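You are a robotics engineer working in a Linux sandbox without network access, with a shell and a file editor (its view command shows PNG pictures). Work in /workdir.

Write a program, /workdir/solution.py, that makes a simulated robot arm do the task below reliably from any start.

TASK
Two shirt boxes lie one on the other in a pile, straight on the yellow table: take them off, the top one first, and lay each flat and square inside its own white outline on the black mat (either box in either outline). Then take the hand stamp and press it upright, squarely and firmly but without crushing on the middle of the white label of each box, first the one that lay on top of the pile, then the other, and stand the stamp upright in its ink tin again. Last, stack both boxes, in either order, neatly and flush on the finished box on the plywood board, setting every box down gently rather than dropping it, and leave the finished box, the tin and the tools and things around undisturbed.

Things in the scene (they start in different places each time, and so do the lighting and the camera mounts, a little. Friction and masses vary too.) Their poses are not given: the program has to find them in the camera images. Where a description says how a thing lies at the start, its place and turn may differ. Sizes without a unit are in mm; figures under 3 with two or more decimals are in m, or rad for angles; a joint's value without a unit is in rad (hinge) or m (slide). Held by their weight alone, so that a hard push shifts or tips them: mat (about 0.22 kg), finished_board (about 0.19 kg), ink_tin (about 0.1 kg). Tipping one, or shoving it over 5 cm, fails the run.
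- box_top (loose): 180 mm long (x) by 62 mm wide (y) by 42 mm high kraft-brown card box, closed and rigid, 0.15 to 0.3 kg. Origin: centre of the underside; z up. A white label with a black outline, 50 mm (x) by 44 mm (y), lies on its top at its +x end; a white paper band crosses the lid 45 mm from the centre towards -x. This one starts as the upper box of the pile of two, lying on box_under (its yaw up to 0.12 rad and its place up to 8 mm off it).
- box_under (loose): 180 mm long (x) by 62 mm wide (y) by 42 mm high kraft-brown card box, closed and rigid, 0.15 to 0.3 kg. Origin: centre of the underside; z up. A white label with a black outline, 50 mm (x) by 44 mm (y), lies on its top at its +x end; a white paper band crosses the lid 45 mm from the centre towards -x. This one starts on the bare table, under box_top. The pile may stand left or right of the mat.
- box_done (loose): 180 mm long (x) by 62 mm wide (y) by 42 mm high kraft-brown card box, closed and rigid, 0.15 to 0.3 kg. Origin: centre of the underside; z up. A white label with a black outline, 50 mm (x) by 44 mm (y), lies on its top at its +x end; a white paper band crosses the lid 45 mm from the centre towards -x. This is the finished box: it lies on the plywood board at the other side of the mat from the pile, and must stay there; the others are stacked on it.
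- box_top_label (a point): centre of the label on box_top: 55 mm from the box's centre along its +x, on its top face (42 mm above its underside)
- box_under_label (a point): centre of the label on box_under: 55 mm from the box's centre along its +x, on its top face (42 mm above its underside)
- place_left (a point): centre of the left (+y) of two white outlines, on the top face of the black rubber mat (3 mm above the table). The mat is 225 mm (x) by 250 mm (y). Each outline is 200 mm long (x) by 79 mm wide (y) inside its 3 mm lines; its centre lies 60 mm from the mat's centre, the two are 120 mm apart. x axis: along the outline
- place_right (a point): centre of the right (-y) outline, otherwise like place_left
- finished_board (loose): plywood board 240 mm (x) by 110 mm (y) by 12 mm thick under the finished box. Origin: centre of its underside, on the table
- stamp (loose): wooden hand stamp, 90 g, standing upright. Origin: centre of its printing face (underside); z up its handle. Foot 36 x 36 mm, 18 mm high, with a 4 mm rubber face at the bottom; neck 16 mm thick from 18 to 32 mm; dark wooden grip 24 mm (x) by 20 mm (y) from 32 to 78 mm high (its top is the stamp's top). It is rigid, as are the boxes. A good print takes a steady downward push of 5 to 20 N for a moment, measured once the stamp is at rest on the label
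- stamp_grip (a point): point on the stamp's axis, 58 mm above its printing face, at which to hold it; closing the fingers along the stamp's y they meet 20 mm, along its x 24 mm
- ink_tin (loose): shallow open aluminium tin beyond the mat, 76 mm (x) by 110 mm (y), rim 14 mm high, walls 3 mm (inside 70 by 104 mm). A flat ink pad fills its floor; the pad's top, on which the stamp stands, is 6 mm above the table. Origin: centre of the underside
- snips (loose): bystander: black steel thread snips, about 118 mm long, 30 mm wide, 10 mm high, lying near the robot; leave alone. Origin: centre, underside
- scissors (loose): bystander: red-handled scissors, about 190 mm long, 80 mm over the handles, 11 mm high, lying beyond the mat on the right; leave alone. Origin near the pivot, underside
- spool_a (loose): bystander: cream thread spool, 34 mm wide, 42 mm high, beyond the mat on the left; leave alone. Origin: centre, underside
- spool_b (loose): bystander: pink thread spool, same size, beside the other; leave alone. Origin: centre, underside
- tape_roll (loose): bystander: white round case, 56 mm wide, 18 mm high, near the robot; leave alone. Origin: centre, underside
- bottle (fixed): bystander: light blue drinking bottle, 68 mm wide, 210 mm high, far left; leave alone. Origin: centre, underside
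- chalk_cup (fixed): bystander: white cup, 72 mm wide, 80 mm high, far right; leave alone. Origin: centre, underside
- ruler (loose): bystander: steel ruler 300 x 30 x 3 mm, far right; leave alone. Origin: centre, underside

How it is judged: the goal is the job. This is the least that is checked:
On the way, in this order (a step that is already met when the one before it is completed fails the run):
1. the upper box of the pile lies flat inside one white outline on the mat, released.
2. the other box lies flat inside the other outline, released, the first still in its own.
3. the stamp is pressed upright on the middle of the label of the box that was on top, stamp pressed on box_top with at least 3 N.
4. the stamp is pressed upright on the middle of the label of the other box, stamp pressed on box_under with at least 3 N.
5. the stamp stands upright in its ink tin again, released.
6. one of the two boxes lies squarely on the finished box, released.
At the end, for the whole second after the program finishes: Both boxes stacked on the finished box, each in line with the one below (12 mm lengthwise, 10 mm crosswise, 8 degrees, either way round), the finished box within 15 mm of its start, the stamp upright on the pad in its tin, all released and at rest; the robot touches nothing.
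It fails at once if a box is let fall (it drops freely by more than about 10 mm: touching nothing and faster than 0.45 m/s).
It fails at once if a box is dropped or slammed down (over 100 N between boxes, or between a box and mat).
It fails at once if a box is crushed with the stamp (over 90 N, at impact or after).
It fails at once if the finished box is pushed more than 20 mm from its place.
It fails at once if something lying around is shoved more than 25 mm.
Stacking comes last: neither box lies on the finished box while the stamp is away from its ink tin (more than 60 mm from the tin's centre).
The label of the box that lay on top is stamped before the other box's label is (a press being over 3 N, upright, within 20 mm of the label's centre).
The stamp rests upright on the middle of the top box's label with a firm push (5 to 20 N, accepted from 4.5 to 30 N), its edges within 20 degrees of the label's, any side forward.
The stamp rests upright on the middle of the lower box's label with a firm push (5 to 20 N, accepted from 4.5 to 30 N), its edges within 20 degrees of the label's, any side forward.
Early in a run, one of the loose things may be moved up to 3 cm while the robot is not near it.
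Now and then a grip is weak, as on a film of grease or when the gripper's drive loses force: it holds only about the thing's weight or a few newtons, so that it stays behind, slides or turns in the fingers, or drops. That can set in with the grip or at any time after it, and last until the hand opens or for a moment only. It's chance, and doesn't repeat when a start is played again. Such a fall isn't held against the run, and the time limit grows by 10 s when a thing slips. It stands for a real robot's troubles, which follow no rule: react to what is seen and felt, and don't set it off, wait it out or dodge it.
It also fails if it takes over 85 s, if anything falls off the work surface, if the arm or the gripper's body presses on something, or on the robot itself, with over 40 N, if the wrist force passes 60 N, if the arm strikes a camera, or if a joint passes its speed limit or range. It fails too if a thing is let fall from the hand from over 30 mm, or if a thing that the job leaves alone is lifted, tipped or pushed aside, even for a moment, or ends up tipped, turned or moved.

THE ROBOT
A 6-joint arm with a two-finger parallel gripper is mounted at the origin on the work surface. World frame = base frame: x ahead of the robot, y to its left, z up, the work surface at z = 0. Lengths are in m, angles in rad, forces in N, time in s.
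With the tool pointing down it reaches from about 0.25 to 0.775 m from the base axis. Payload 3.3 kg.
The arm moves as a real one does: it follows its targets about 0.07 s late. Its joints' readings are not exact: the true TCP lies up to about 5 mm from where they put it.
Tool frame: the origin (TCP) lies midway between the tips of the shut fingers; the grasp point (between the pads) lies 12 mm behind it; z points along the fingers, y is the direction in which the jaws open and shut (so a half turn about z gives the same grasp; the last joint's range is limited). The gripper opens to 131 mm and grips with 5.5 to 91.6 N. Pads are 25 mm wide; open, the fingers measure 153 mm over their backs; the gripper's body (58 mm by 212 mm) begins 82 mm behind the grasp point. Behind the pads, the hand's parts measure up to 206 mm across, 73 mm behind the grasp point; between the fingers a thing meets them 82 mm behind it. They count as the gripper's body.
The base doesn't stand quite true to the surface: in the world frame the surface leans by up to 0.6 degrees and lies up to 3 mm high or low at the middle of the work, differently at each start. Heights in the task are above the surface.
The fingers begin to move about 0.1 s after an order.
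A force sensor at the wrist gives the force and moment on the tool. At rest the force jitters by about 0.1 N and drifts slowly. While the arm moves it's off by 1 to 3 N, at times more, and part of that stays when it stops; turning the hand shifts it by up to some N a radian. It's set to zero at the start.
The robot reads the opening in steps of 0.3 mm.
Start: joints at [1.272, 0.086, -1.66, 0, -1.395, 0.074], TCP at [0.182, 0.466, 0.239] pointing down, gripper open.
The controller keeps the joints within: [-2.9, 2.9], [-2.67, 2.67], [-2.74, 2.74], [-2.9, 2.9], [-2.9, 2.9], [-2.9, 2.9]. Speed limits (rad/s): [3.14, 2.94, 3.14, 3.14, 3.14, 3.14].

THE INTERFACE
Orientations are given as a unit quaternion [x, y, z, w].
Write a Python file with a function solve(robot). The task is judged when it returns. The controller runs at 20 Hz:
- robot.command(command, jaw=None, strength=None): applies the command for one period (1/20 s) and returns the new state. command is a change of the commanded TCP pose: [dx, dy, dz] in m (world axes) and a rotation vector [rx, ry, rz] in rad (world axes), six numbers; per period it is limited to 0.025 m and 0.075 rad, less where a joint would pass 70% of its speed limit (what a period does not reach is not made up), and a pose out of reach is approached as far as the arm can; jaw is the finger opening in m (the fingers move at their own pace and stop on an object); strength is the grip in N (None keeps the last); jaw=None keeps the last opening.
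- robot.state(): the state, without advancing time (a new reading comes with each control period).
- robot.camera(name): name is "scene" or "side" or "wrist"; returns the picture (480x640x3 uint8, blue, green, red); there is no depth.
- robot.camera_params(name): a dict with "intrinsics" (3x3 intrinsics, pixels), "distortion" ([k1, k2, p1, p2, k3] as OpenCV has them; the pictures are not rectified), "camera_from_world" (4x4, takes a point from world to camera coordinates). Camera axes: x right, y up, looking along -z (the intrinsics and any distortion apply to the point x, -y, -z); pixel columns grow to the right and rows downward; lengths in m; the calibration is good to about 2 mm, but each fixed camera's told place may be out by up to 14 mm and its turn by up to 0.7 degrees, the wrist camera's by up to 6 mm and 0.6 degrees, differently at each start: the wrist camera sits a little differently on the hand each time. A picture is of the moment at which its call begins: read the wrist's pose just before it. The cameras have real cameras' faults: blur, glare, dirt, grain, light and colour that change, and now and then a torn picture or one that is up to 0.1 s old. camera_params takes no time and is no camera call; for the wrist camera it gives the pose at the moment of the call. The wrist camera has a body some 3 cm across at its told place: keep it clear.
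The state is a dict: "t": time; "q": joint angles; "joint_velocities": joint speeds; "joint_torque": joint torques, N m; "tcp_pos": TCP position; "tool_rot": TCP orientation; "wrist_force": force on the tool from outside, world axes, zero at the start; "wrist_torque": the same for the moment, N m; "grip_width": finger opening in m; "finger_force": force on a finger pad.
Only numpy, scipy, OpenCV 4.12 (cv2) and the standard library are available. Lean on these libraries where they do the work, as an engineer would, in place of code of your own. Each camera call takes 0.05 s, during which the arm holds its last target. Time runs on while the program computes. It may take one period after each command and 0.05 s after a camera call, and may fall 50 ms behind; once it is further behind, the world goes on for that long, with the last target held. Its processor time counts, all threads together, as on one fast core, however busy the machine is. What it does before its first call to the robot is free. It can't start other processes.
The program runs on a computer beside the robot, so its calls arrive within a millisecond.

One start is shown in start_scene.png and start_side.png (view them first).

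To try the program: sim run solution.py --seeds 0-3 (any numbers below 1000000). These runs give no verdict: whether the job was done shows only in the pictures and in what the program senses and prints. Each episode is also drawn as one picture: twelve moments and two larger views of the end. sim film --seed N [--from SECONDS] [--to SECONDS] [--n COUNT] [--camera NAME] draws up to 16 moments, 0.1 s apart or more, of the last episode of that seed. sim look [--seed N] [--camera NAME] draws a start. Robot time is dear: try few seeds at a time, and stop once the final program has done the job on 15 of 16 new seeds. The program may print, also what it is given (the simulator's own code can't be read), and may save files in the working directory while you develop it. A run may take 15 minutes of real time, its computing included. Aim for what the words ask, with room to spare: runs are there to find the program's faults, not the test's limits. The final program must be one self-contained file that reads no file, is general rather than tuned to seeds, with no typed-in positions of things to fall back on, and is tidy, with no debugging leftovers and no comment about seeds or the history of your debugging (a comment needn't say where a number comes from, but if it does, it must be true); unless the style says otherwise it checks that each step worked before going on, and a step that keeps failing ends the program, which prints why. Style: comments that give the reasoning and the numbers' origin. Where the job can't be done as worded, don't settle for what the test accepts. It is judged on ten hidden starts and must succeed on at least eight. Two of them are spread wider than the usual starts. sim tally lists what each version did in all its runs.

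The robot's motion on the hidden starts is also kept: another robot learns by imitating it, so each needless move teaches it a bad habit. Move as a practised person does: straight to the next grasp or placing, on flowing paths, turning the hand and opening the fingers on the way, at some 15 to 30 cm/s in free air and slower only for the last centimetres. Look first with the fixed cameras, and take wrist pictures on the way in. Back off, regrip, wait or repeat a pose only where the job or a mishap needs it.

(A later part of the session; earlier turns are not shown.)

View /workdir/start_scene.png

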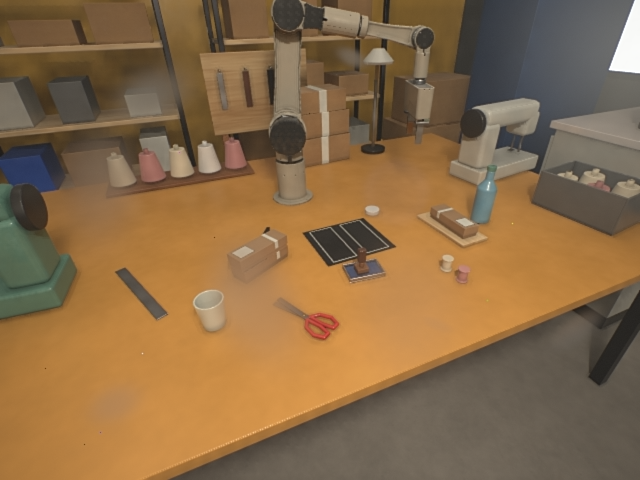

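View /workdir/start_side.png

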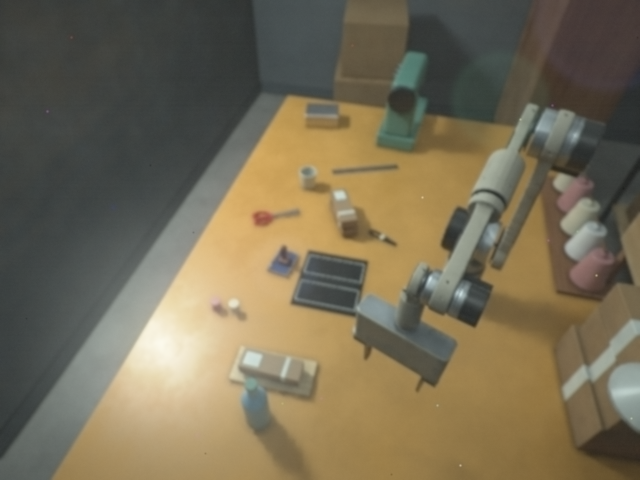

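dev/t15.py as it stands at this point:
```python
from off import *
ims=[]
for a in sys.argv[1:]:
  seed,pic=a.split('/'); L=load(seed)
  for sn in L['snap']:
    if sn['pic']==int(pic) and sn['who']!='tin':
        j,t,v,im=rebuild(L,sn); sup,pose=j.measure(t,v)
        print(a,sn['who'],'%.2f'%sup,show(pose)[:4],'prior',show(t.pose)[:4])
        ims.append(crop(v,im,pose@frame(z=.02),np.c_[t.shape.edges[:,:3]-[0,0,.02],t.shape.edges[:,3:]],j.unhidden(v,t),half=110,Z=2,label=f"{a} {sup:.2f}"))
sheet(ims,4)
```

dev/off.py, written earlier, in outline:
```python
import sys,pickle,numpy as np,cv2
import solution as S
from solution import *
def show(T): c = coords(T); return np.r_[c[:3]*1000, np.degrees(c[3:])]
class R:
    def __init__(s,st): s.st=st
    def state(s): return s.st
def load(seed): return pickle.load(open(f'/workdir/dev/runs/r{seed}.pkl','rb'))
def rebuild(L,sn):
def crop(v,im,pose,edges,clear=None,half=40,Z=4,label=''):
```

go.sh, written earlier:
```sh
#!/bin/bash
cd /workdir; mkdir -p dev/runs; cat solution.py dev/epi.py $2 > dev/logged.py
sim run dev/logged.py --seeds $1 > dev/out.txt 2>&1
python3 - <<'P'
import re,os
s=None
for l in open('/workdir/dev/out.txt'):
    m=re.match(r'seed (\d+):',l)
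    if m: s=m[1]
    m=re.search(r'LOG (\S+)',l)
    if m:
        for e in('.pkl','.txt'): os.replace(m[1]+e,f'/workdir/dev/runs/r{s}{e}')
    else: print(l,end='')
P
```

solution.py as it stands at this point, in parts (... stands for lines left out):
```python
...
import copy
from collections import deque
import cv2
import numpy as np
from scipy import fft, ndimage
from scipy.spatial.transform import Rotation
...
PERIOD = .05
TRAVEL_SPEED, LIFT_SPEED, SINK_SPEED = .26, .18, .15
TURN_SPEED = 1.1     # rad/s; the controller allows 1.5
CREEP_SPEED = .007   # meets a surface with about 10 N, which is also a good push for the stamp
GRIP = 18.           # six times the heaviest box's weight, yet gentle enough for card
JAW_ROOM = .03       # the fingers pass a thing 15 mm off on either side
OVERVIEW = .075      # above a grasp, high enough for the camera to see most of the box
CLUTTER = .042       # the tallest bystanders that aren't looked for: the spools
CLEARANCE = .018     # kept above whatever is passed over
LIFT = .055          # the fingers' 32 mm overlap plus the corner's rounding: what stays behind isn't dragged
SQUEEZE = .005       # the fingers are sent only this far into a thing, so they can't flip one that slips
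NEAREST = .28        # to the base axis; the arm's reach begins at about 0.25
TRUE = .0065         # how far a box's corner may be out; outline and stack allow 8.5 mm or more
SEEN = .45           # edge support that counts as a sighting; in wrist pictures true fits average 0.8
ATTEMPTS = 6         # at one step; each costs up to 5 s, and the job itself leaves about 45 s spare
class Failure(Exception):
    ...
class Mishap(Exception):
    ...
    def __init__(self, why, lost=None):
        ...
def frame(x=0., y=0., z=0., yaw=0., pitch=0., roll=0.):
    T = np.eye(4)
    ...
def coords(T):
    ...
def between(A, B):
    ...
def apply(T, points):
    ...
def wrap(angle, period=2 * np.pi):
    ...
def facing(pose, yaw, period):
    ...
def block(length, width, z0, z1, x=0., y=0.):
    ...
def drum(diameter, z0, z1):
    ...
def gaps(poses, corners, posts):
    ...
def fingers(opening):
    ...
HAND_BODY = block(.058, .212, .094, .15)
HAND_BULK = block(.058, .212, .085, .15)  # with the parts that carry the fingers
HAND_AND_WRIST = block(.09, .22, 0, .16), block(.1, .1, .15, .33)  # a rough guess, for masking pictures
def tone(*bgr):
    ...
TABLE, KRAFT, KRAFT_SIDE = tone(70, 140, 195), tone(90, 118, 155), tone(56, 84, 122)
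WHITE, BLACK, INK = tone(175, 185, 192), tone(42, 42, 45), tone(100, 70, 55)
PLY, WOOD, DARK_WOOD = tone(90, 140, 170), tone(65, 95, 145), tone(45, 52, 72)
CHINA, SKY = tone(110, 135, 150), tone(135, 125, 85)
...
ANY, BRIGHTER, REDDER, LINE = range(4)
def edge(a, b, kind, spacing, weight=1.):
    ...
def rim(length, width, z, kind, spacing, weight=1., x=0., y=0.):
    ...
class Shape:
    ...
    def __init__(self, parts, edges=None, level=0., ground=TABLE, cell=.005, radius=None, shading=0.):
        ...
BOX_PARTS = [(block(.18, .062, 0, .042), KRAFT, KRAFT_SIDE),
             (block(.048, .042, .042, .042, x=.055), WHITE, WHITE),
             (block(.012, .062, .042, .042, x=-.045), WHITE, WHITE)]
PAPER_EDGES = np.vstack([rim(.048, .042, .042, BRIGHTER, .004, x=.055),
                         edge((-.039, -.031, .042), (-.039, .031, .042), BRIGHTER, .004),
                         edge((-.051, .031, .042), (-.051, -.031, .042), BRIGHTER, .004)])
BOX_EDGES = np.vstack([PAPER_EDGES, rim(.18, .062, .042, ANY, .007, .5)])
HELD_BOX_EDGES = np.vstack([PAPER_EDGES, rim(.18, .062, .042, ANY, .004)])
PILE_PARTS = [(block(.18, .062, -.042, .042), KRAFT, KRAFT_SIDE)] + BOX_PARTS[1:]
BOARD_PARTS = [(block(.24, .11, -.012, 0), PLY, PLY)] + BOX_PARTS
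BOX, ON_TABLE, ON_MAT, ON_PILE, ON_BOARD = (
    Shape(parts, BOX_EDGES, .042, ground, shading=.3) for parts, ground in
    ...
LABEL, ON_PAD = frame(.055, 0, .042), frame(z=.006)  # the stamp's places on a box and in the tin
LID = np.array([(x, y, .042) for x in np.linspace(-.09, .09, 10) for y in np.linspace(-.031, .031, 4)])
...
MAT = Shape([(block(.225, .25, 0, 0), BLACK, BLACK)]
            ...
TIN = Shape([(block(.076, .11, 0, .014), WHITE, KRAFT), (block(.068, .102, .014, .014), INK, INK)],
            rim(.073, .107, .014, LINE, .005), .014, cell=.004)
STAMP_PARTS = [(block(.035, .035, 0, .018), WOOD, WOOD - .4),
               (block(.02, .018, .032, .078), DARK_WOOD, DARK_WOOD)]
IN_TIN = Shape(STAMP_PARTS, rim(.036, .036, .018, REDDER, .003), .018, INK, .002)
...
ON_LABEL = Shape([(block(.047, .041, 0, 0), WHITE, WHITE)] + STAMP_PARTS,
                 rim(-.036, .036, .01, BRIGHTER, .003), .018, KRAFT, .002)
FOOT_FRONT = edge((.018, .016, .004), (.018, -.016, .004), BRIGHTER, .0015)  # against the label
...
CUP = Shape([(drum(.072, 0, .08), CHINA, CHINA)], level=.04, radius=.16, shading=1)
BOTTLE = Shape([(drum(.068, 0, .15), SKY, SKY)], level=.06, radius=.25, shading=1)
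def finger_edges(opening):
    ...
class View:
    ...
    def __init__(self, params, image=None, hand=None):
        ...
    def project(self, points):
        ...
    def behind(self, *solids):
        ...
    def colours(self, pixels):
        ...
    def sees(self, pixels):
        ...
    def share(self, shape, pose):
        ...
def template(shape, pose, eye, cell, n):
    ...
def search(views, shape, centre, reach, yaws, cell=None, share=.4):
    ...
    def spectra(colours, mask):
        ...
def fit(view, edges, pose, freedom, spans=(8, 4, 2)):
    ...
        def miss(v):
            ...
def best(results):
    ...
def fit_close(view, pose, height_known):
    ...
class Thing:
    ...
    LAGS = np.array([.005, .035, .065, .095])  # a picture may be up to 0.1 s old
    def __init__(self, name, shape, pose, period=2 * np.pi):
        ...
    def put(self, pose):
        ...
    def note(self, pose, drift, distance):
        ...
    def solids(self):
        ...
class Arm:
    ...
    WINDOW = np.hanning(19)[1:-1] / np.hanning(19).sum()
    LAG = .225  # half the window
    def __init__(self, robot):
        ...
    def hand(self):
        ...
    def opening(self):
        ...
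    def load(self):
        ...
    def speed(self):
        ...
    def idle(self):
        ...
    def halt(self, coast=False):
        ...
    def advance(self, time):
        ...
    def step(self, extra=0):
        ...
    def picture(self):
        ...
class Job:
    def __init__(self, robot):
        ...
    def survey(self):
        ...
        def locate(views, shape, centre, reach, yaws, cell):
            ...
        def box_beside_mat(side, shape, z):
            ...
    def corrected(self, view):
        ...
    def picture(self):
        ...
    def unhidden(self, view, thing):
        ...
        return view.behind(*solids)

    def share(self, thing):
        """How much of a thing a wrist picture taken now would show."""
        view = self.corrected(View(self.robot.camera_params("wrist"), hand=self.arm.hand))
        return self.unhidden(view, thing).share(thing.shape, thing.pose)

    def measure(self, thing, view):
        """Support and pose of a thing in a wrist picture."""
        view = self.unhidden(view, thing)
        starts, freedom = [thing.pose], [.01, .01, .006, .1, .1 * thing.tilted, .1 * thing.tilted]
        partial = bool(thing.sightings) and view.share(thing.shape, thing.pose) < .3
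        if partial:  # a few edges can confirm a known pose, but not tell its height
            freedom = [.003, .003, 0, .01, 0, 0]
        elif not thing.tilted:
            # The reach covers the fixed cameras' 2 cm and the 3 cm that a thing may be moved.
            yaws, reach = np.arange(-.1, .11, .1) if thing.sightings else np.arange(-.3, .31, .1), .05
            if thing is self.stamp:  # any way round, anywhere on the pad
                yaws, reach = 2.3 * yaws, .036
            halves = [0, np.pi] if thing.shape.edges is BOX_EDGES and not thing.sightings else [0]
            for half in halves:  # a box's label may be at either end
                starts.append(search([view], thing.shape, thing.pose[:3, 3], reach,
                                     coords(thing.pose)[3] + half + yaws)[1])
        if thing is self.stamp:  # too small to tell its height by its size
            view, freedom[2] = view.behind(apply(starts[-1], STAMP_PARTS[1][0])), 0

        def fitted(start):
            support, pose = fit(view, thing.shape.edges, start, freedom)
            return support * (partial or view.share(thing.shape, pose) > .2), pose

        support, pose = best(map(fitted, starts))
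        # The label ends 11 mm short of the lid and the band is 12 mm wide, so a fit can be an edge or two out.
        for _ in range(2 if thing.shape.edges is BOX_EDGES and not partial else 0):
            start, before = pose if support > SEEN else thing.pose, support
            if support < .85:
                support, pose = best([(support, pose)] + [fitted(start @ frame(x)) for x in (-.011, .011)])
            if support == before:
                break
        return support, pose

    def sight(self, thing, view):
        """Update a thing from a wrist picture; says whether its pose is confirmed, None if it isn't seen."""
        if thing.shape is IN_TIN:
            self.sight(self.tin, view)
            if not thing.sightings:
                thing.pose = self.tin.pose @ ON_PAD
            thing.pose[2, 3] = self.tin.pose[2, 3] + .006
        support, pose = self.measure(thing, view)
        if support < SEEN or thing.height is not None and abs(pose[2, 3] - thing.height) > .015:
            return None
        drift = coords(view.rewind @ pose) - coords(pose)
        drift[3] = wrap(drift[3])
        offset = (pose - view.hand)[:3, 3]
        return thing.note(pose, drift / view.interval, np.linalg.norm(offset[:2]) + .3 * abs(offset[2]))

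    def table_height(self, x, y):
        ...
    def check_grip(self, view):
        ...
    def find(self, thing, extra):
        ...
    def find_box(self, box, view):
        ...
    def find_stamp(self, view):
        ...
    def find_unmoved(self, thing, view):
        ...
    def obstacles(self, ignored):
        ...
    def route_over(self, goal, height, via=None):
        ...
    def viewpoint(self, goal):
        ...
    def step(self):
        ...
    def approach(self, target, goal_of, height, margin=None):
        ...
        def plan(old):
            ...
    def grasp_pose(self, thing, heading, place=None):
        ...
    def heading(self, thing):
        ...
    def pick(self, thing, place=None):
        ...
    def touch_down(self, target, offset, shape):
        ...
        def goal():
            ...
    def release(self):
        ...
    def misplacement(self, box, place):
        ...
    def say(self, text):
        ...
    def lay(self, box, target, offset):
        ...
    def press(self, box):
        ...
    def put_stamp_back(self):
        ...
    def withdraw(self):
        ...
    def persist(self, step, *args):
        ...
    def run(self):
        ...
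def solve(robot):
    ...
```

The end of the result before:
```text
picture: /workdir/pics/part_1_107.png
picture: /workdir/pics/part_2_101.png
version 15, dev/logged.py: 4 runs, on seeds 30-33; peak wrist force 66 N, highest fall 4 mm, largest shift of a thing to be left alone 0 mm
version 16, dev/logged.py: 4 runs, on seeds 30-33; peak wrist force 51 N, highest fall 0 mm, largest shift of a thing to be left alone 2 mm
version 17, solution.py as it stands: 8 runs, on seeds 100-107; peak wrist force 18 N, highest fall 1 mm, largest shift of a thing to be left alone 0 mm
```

```bash
cd /workdir; dev/go.sh 107 >/dev/null 2>&1; awk '$1<8' dev/runs/r107.txt | grep -v PIC | cut -c1-200; cd dev; python3 t15.py $(grep PIC runs/r107.txt | awk '$1>1 && $1<5.3 {print "107/"$3}')
```

View /workdir/dev/a.png

```text
0.60 survey 
4.15   sight top box False score 0.54 sup 0.51 [ 491.5 -444.8   39.5   49.1    0.     0. ] -> [ 491.1 -443.6   39.7   49.2] hand [ 455.1 -324.4  143.4   48.9] v [  89.1 -252.1  -27.3]
4.35   sight top box None score 0.53 sup 0.35 [ 490.2 -443.4   47.8   49.8    0.     0. ] -> [ 491.1 -443.6   39.7   49.2] hand [ 471.1 -372.1  137.8   47.9] v [  88.6 -268.   -20.7]
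4.55   sight top box None score 0.48 sup 0.36 [ 463.7 -472.6   40.6   47.5    0.     0. ] -> [ 491.1 -443.6   39.7   49.2] hand [ 485.3 -419.8  130.8   48.4] v [  59.6 -241.7  -31.3]
4.75   sight top box None score 0.44 sup 0.38 [ 489.2 -444.7   51.3   48.8    0.     0. ] -> [ 491.1 -443.6   39.7   49.2] hand [ 490.2 -442.2  125.4   49.1] v [ -0.2 -33.9  -7.6]
4.95   sight top box None score 0.44 sup 0.35 [ 489.1 -444.6   51.1   48.9    0.     0. ] -> [ 491.1 -443.6   39.7   49.2] hand [ 490.3 -442.7  125.9   49.2] v [-1.1  0.8  0.3]
5.15   sight top box None score 0.44 sup 0.40 [ 489.6 -445.    51.2   49.3    0.     0. ] -> [ 491.1 -443.6   39.7   49.2] hand [ 491.  -443.3  126.9   49.2] v [ 3.4 -2.7  4.7]
5.35   sight top box None score 0.44 sup 0.36 [ 489.5 -445.    50.9   49.1    0.     0. ] -> [ 491.1 -443.6   39.7   49.2] hand [ 491.4 -443.3  127.2   49.2] v [ 0.6 -0.4 -0.9]
5.35 MISHAP in pick the top box is not where it was last seen
5.35 MISHAP in lay the top box is not where it was last seen
6.30 FOUND top box [ 474.8 -444.6   41.7 -131.8    0.     0. ]
6.45   sight top box True score 0.92 sup 0.94 [ 474.8 -444.6   41.6 -131.8    0.     0. ] -> [ 474.8 -444.6   41.6 -131.8] hand [ 445.1 -497.2  190.7   49.1] v [0.6 0.6 4.7]
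6.90   sight top box True score 0.69 sup 0.67 [ 475.  -444.8   43.6 -131.9    0.    -0. ] -> [ 474.8 -444.9   43.  -131.8] hand [ 471.5 -448.5  139.6   48.4] v [  64.2  103.9 -141.2]
7.80 CLOSED top box ff 18.00 61.98 sup 0.86 [ -1.4   1.7 -23.9 179.9  -0.1   0. ] expected [ -1.   -0.4 -21.7 180.   -0.1   0.1]
107/3 top 0.51 [ 491.5 -444.8   39.5   49.1] prior [ 496.  -442.4   42.  -134.1]
107/4 top 0.35 [ 490.2 -443.4   47.8   49.8] prior [ 491.1 -443.6   39.7   49.2]
107/5 top 0.36 [ 463.7 -472.6   40.6   47.5] prior [ 491.1 -443.6   39.7   49.2]
107/6 top 0.38 [ 489.2 -444.7   51.3   48.8] prior [ 491.1 -443.6   39.7   49.2]
107/7 top 0.35 [ 489.1 -444.6   51.1   48.9] prior [ 491.1 -443.6   39.7   49.2]
107/8 top 0.40 [ 489.6 -445.    51.2   49.3] prior [ 491.1 -443.6   39.7   49.2]
```

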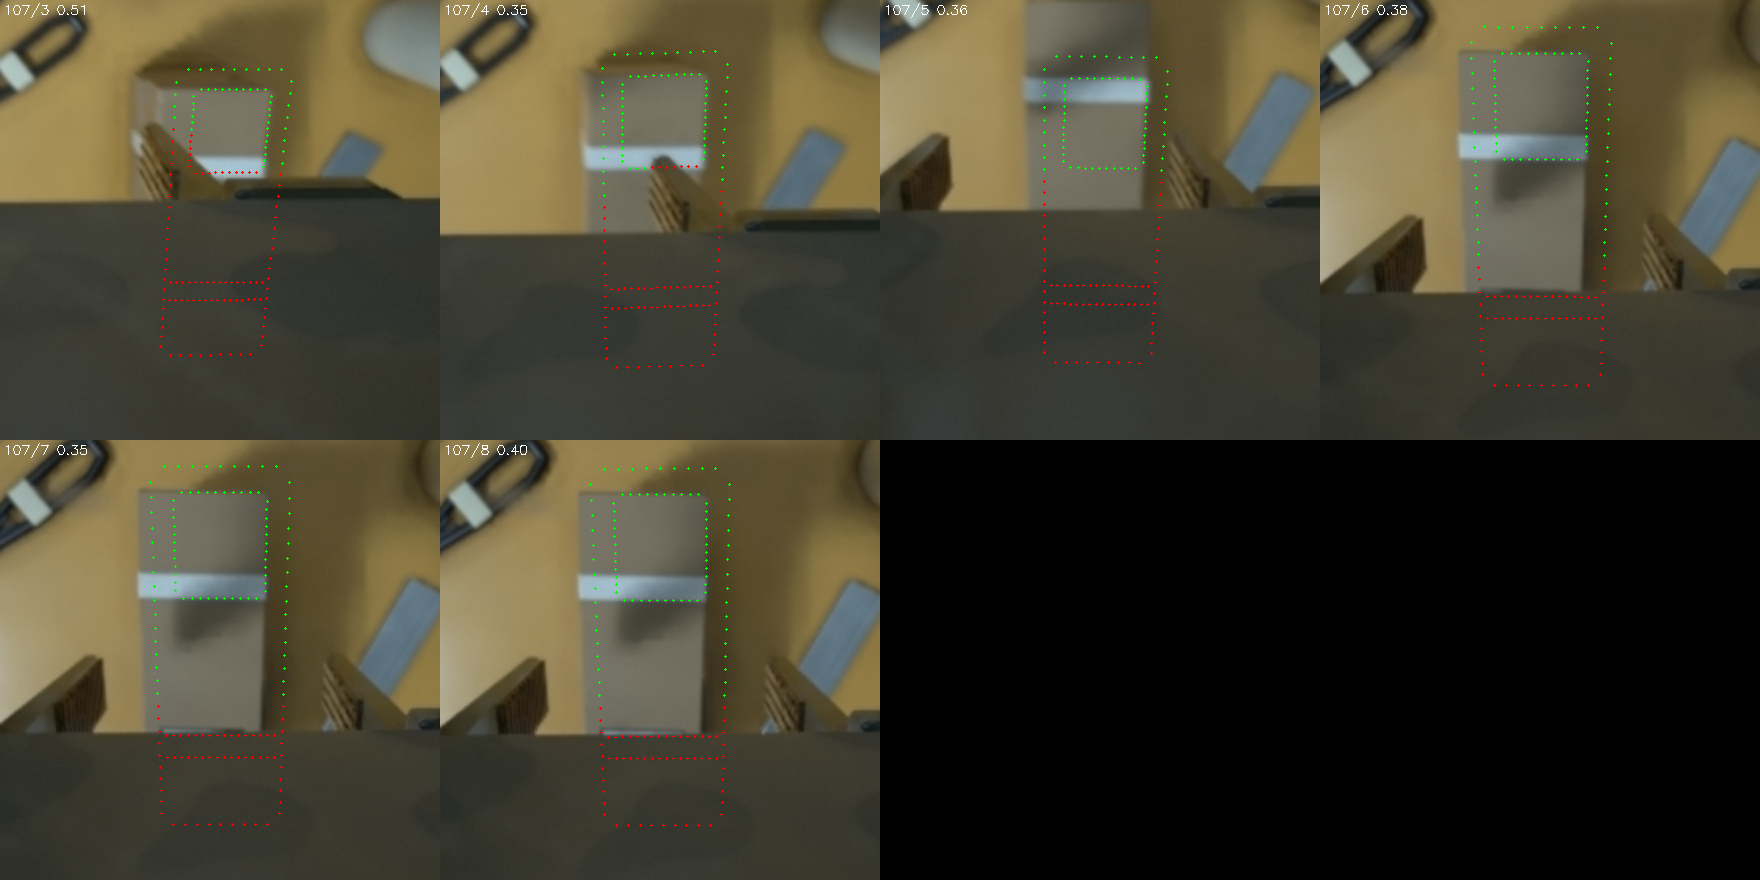

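```bash
cd /workdir && python3 - <<'E'
s=open('solution.py').read()
i=s.index("    def measure(self"); j=s.index("    def sight(self")
s=s[:i]+'''    def measure(self, thing, view):
        """Support and pose of a thing in a wrist picture."""
        view = self.unhidden(view, thing)
        support, pose = self.match(thing, view, thing.pose)
        if support < .6 and thing.shape.edges is BOX_EDGES and thing.height is None:
            turned = self.match(thing, view, thing.pose @ frame(yaw=np.pi))  # the label at the other end
            if turned[0] > .7:
                return turned
        return support, pose

    def match(self, thing, view, guess):
        """Search around `guess`, then fit the edges."""
        shape, starts = thing.shape, [guess]
        freedom = [.01, .01, .006, .1, .1 * thing.tilted, .1 * thing.tilted]
        partial = bool(thing.sightings) and view.share(shape, thing.pose) < .3
        if partial:  # a few edges can confirm a known pose, but not tell its height
            freedom = [.003, .003, 0, .01, 0, 0]
        elif not thing.tilted:
            # The reach covers the fixed cameras' 2 cm and the 3 cm that a thing may be moved.
            yaws, reach = np.arange(-.1, .11, .1) if thing.sightings else np.arange(-.3, .31, .1), .05
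            if thing is self.stamp:  # any way round, anywhere on the pad
                yaws, reach = 2.3 * yaws, .036
            starts.append(search([view], shape, guess[:3, 3], reach, coords(guess)[3] + yaws)[1])
        if thing is self.stamp:  # its grip hides some of its foot, and it is too small to tell its height by
            view, freedom[2] = view.behind(apply(starts[-1], STAMP_PARTS[1][0])), 0

        def fitted(start):
            support, pose = fit(view, shape.edges, start, freedom)
            return support * (partial or view.share(shape, pose) > .2), pose

        support, pose = best(map(fitted, starts))
        # The label ends 11 mm short of the lid and the band is 12 mm wide, so a fit can be an edge or two out.
        for _ in range(2 if shape.edges is BOX_EDGES and not partial else 0):
            start, before = pose if support > SEEN else guess, support
            if support < .85:
                support, pose = best([(support, pose)] + [fitted(start @ frame(x)) for x in (-.011, .011)])
            if support == before:
                break
        return support, pose

'''+s[j:]
open('solution.py','w').write(s)
E
cd dev; cat > t20.py <<'E'
from off import *
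from multiprocessing import Pool
def one(seed):
    L=load(seed); out=[]
    for sn in L['snap']:
        if sn['who'] not in('top','under','done'): continue
        if sn['things'][sn['who']][2]>1 or (sn['who']!='done' and sn['things']['stamp'][2]): continue
        sn['things']['stamp']=(sn['things']['stamp'][0],'IN_TIN',*sn['things']['stamp'][2:])
        j,t,v,im=rebuild(L,sn); p0=t.pose.copy(); sup,pose=j.measure(t,v)
        t.pose=p0@frame(yaw=np.pi); s2,p2=j.measure(t,v)
        fl=lambda p: abs(coords(between(p0,p))[3])>1.5
        out.append((int(seed),sn['pic'],sup,sn['result'][0],fl(pose),s2,fl(p2)))
    return out
if __name__=='__main__':
    r=np.array(sum(Pool(4).map(one,[2,4,5,6,107]+list(range(12,30))),[])); np.set_printoptions(precision=2)
    print(len(r),'unseen',(r[:,2]<.45).sum(),'was',(r[:,3]<.45).sum(),'flipped'); print(r[(r[:,4]>0)&(r[:,2]>.45)])
    print('from a wrong prior: righted',((r[:,5]>.45)&(r[:,6]==0)).sum(),'accepted wrong',((r[:,5]>.45)&(r[:,6]>0)).sum(),'unseen',(r[:,5]<.45).sum())
    print(r[r[:,0]==107])
E
python3 t20.py
```

```text
174 unseen 9 was 14 flipped
[[107.     4.     0.71   0.35   1.     0.71   1.  ]
 [107.     5.     0.92   0.36   1.     0.92   1.  ]
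 [107.     6.     0.95   0.38   1.     0.95   1.  ]
 [107.     7.     0.95   0.35   1.     0.95   1.  ]
 [107.     8.     0.95   0.4    1.     0.95   1.  ]
 [107.     9.     0.95   0.36   1.     0.95   1.  ]]
from a wrong prior: righted 109 accepted wrong 16 unseen 49
[[107.     3.     0.22   0.51   0.     0.51   1.  ]
 [107.     4.     0.71   0.35   1.     0.71   1.  ]
 [107.     5.     0.92   0.36   1.     0.92   1.  ]
 [107.     6.     0.95   0.38   1.     0.95   1.  ]
 [107.     7.     0.95   0.35   1.     0.95   1.  ]
 [107.     8.     0.95   0.4    1.     0.95   1.  ]
 [107.     9.     0.95   0.36   1.     0.95   1.  ]
 [107.    11.     0.94   0.94   0.     0.94   0.  ]
 [107.    18.     0.43   0.44   0.     0.44   1.  ]
 [107.    19.     0.58   0.58   0.     0.5    1.  ]
 [107.    20.     0.8    0.8    0.     0.8    0.  ]
 [107.    25.     0.83   0.83   0.     0.83   0.  ]
 [107.    38.     0.58   0.58   0.     0.33   1.  ]
 [107.    39.     0.64   0.64   0.     0.43   1.  ]]
```

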